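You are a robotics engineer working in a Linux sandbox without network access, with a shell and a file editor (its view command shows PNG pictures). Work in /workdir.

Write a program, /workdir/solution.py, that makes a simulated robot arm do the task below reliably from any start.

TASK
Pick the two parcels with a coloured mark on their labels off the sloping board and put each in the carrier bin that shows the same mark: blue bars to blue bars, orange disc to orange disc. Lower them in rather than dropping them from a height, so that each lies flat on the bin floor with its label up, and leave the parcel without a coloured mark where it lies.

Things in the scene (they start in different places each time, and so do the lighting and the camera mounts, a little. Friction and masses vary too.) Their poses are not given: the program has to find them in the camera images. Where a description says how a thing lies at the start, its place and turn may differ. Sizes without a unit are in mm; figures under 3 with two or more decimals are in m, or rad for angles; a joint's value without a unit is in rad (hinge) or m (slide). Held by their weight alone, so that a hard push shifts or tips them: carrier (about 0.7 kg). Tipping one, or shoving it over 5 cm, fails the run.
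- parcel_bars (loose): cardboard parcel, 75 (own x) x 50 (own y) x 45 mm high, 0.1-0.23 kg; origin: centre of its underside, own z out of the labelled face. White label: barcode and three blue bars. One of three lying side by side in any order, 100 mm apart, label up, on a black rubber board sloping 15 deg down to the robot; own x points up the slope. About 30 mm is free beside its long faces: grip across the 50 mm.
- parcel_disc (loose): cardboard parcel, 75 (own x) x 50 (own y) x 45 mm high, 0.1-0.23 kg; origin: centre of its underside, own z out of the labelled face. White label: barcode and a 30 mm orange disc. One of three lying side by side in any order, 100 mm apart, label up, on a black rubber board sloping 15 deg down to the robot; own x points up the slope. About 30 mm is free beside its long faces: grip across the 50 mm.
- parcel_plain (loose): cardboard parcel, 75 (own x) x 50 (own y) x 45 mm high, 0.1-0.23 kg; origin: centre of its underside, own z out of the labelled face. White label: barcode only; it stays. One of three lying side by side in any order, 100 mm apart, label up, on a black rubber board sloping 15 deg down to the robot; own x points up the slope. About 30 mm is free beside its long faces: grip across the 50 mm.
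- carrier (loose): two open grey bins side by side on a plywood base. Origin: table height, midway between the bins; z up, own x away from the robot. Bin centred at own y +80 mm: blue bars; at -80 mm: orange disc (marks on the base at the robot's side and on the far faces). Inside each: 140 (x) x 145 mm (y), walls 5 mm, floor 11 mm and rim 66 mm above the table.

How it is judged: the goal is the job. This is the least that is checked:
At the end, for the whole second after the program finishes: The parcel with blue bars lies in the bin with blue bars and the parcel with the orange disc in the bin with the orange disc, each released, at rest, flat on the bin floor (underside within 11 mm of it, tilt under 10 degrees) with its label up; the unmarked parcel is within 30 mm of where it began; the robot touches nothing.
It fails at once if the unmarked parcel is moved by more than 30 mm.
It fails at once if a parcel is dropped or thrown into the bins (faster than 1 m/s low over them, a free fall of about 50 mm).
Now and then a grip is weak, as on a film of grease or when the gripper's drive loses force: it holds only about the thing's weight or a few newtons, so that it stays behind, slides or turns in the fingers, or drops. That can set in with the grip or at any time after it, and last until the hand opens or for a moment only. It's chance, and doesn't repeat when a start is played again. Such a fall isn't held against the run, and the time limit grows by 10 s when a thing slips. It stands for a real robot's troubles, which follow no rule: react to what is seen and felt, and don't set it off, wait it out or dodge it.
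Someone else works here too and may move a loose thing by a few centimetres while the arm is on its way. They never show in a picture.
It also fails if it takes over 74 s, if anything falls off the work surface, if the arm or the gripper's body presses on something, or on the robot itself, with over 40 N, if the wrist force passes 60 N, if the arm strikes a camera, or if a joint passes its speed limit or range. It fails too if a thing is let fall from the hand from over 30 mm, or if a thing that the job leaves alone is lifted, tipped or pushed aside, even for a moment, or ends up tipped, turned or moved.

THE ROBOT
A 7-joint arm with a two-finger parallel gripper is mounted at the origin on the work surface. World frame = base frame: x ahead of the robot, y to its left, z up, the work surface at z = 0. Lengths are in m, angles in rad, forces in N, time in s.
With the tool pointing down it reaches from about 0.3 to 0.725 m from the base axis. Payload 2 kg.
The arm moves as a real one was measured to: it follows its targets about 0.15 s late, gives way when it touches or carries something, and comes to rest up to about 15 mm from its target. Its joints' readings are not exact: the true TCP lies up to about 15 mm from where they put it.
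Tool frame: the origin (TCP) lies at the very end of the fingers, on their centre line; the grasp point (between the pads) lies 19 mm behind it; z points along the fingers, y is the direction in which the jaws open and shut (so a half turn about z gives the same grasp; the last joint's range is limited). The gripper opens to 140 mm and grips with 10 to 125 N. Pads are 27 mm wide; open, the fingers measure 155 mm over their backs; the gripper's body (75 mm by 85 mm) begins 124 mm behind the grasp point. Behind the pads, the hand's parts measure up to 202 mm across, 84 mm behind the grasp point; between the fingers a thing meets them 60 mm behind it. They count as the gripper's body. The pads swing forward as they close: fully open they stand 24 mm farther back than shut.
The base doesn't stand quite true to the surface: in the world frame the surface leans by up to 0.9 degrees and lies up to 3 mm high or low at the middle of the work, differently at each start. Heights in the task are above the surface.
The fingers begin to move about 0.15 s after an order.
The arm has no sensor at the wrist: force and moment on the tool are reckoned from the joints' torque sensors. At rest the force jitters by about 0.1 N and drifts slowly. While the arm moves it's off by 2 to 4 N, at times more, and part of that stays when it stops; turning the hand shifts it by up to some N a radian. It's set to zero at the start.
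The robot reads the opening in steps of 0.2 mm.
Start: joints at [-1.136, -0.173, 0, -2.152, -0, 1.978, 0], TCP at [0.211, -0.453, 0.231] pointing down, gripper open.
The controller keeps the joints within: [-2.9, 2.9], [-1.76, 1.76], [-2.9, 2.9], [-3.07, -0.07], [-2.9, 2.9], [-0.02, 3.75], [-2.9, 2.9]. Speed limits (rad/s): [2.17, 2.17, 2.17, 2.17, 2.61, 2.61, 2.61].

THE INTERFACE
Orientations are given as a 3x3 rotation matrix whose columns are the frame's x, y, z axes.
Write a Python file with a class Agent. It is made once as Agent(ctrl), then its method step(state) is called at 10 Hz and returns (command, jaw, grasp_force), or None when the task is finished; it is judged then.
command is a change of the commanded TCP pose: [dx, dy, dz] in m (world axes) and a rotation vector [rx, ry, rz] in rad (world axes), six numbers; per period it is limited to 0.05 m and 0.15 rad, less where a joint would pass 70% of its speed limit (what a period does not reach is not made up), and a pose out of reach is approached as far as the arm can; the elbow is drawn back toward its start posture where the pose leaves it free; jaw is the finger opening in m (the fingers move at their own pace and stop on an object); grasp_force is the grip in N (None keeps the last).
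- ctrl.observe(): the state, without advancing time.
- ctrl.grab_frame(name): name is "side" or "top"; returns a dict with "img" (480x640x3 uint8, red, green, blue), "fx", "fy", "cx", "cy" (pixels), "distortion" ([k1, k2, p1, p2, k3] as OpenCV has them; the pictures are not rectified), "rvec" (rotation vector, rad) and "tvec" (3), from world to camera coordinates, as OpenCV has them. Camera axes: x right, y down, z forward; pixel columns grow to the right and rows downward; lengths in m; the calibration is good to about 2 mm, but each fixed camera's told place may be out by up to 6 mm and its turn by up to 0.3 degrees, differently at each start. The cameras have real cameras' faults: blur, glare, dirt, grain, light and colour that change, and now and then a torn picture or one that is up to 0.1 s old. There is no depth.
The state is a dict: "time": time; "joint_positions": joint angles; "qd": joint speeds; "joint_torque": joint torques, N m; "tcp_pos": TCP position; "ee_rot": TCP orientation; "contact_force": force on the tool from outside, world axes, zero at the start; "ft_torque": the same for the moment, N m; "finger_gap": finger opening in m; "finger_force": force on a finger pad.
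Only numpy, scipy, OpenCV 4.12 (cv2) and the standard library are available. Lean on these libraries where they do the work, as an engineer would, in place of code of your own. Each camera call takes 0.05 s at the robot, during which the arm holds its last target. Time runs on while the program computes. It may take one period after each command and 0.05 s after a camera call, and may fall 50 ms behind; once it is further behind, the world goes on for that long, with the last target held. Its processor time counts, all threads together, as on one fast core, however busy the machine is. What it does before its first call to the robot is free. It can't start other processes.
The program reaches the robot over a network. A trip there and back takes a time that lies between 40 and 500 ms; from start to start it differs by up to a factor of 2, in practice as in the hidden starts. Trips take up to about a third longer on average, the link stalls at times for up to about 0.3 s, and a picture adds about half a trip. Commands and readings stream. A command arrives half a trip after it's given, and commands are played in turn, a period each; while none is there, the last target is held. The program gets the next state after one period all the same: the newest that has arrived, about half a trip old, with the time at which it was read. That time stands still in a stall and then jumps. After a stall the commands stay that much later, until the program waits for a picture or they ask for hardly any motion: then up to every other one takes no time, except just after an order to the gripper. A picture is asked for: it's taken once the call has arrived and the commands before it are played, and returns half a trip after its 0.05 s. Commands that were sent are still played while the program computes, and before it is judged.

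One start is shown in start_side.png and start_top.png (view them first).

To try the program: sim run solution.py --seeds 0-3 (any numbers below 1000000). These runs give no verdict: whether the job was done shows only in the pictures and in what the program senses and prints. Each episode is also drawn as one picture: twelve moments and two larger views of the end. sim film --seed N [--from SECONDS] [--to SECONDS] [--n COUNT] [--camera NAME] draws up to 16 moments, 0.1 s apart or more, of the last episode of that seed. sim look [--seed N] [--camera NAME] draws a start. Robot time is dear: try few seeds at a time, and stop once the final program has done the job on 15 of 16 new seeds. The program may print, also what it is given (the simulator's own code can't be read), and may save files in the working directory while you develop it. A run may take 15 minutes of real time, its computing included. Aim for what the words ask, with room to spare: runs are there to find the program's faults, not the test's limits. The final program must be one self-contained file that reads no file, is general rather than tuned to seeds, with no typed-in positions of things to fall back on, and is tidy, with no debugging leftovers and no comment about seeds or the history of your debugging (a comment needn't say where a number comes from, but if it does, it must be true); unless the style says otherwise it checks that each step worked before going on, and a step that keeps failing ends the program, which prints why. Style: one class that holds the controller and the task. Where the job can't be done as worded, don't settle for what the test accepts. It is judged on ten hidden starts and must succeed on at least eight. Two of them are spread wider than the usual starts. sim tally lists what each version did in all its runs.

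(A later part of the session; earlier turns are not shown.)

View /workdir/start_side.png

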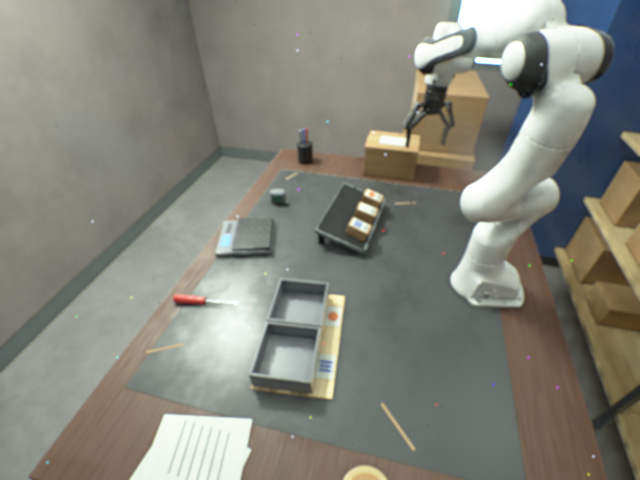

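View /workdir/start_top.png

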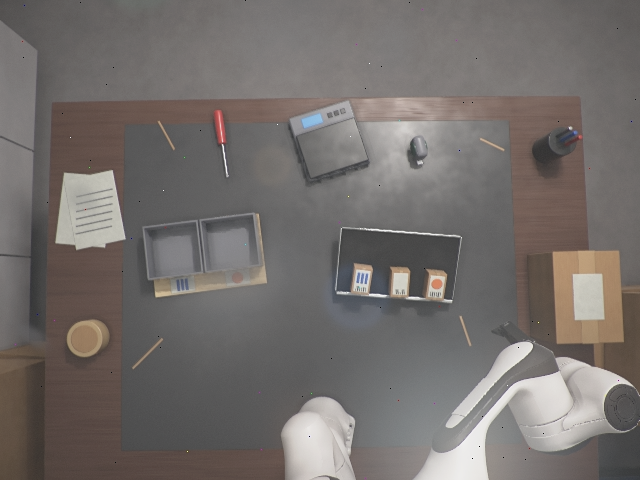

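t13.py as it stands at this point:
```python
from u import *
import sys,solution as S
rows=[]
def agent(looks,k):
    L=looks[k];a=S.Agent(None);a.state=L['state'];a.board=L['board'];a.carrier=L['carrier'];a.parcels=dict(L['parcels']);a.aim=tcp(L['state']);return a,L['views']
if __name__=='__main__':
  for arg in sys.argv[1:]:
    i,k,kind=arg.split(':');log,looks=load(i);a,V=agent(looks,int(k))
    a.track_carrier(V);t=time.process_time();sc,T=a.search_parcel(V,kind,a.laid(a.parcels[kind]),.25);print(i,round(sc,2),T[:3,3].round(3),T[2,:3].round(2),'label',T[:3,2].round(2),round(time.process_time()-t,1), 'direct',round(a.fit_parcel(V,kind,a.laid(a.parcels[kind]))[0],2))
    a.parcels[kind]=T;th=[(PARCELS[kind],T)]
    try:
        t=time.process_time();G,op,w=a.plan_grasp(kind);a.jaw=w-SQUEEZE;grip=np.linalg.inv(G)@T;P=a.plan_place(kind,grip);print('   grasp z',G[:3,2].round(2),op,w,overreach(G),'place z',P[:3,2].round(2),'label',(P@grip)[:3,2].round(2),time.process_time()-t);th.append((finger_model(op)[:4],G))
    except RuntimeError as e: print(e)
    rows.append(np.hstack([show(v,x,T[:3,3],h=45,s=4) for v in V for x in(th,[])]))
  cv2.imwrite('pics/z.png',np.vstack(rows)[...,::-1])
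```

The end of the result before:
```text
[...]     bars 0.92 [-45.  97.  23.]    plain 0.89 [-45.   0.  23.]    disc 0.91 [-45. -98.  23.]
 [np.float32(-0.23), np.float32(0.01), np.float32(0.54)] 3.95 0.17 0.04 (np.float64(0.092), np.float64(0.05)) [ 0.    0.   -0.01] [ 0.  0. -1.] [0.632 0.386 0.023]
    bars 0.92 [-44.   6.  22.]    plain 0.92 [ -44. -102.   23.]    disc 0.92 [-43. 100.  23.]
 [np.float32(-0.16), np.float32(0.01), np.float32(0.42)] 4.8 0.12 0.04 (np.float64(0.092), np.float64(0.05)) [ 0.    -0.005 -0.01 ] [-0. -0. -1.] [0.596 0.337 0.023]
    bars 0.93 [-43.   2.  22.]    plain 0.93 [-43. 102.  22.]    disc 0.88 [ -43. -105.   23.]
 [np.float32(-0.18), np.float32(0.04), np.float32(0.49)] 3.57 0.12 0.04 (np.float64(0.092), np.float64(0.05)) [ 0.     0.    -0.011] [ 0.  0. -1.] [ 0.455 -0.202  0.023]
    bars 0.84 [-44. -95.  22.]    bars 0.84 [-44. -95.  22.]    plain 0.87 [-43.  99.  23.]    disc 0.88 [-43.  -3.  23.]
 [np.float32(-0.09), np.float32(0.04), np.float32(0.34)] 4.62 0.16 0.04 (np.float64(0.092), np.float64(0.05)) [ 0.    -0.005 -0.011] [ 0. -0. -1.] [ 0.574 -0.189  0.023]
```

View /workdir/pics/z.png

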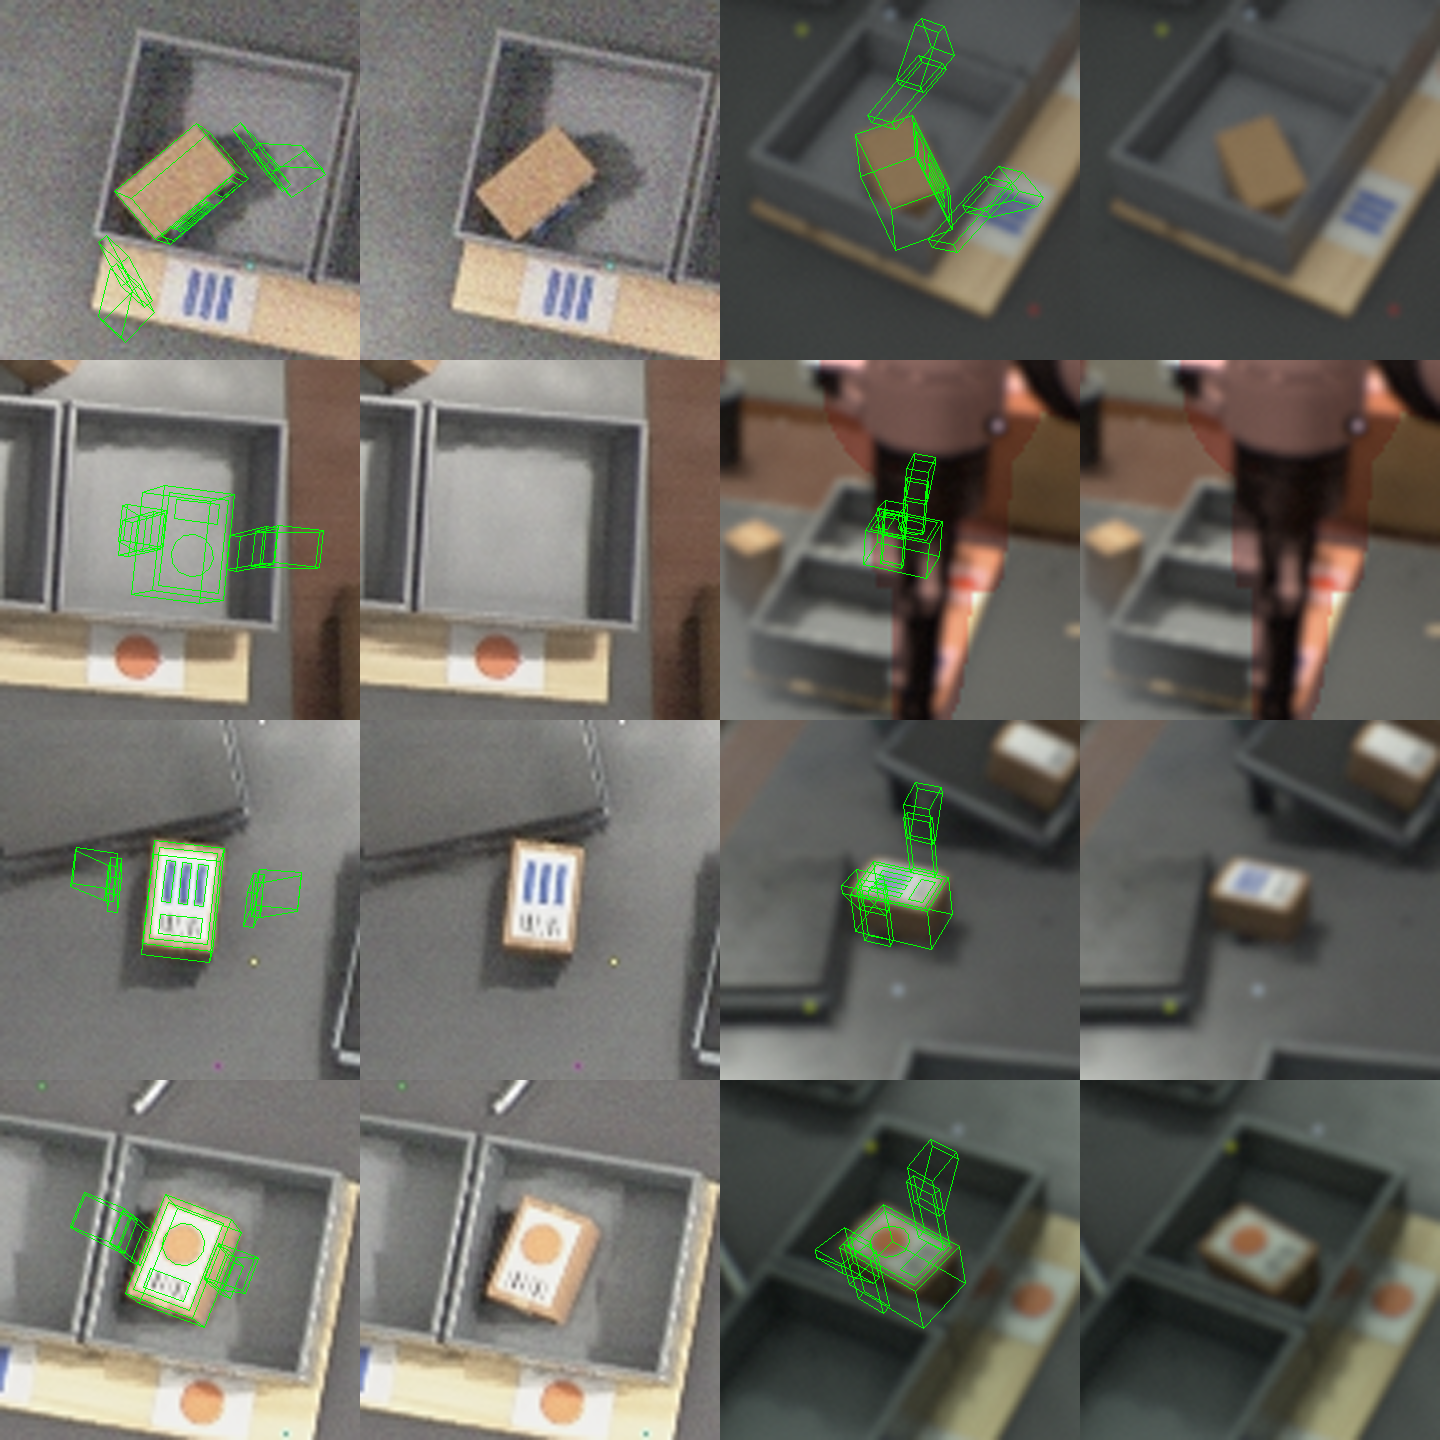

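```bash
cd /workdir; cat > t14.py <<'E'
from t13 import *
import cProfile,pstats
log,looks=load('069955');a,V=agent(looks,4);a.track_carrier(V)
v=V[0];area=(380,120,220,200);cl=crop(v['clear'],area)
f=features(crop(v['img'],area),cl);n=f-.8*sketch(v,a.surroundings('disc'),area)
g=lambda x:np.clip(np.dstack([128+90*x]*3),0,255)
im=np.vstack([np.hstack([crop(v['img'],area),g(f[...,0]),g(f[...,1])]),np.hstack([crop(v['img'],area),g(n[...,0]),g(n[...,1])])]).astype(np.uint8)
cv2.imwrite('pics/z.png',cv2.resize(im,None,fx=2.5,fy=2.5)[...,::-1])
log,looks=load('955719');a,V=agent(looks,4);a.track_carrier(V)
cProfile.run("a.search_parcel(V,'bars',a.laid(a.parcels['bars']),.25)",'/tmp/p');pstats.Stats('/tmp/p').sort_stats('tottime').print_stats(14)
E
python3 t14.py | cut -c1-140
```

View /workdir/pics/z.png

```text
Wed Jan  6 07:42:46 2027    /tmp/p

         687531 function calls (687387 primitive calls) in 5.724 seconds

   Ordered by: internal time
   List reduced from 191 to 14 due to restriction <14>

   ncalls  tottime  percall  cumtime  percall filename:lineno(function)
       45    1.038    0.023    1.038    0.023 {matchTemplate}
     1097    0.524    0.000    2.399    0.002 /workdir/solution.py:328(draw)
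     9365    0.507    0.000    0.745    0.000 /workdir/solution.py:271(project)
      268    0.388    0.001    0.682    0.003 /workdir/solution.py:358(explain)
     3055    0.330    0.000    0.330    0.000 {GaussianBlur}
     1097    0.269    0.000    0.269    0.000 {resize}
      979    0.259    0.000    0.601    0.001 /workdir/solution.py:343(band_pass)
    26784    0.256    0.000    0.265    0.000 /workdir/solution.py:62(apply)
     1901    0.199    0.000    0.199    0.000 {method 'take' of 'numpy.ndarray' objects}
    23497    0.180    0.000    0.180    0.000 {method 'reduce' of 'numpy.ufunc' objects}
     2011    0.141    0.000    0.141    0.000 {blur}
    34683    0.136    0.000    0.136    0.000 {fillConvexPoly}
     2964    0.110    0.000    0.110    0.000 {Rodrigues}
      134    0.093    0.001    4.468    0.033 /workdir/solution.py:376(compare)
```

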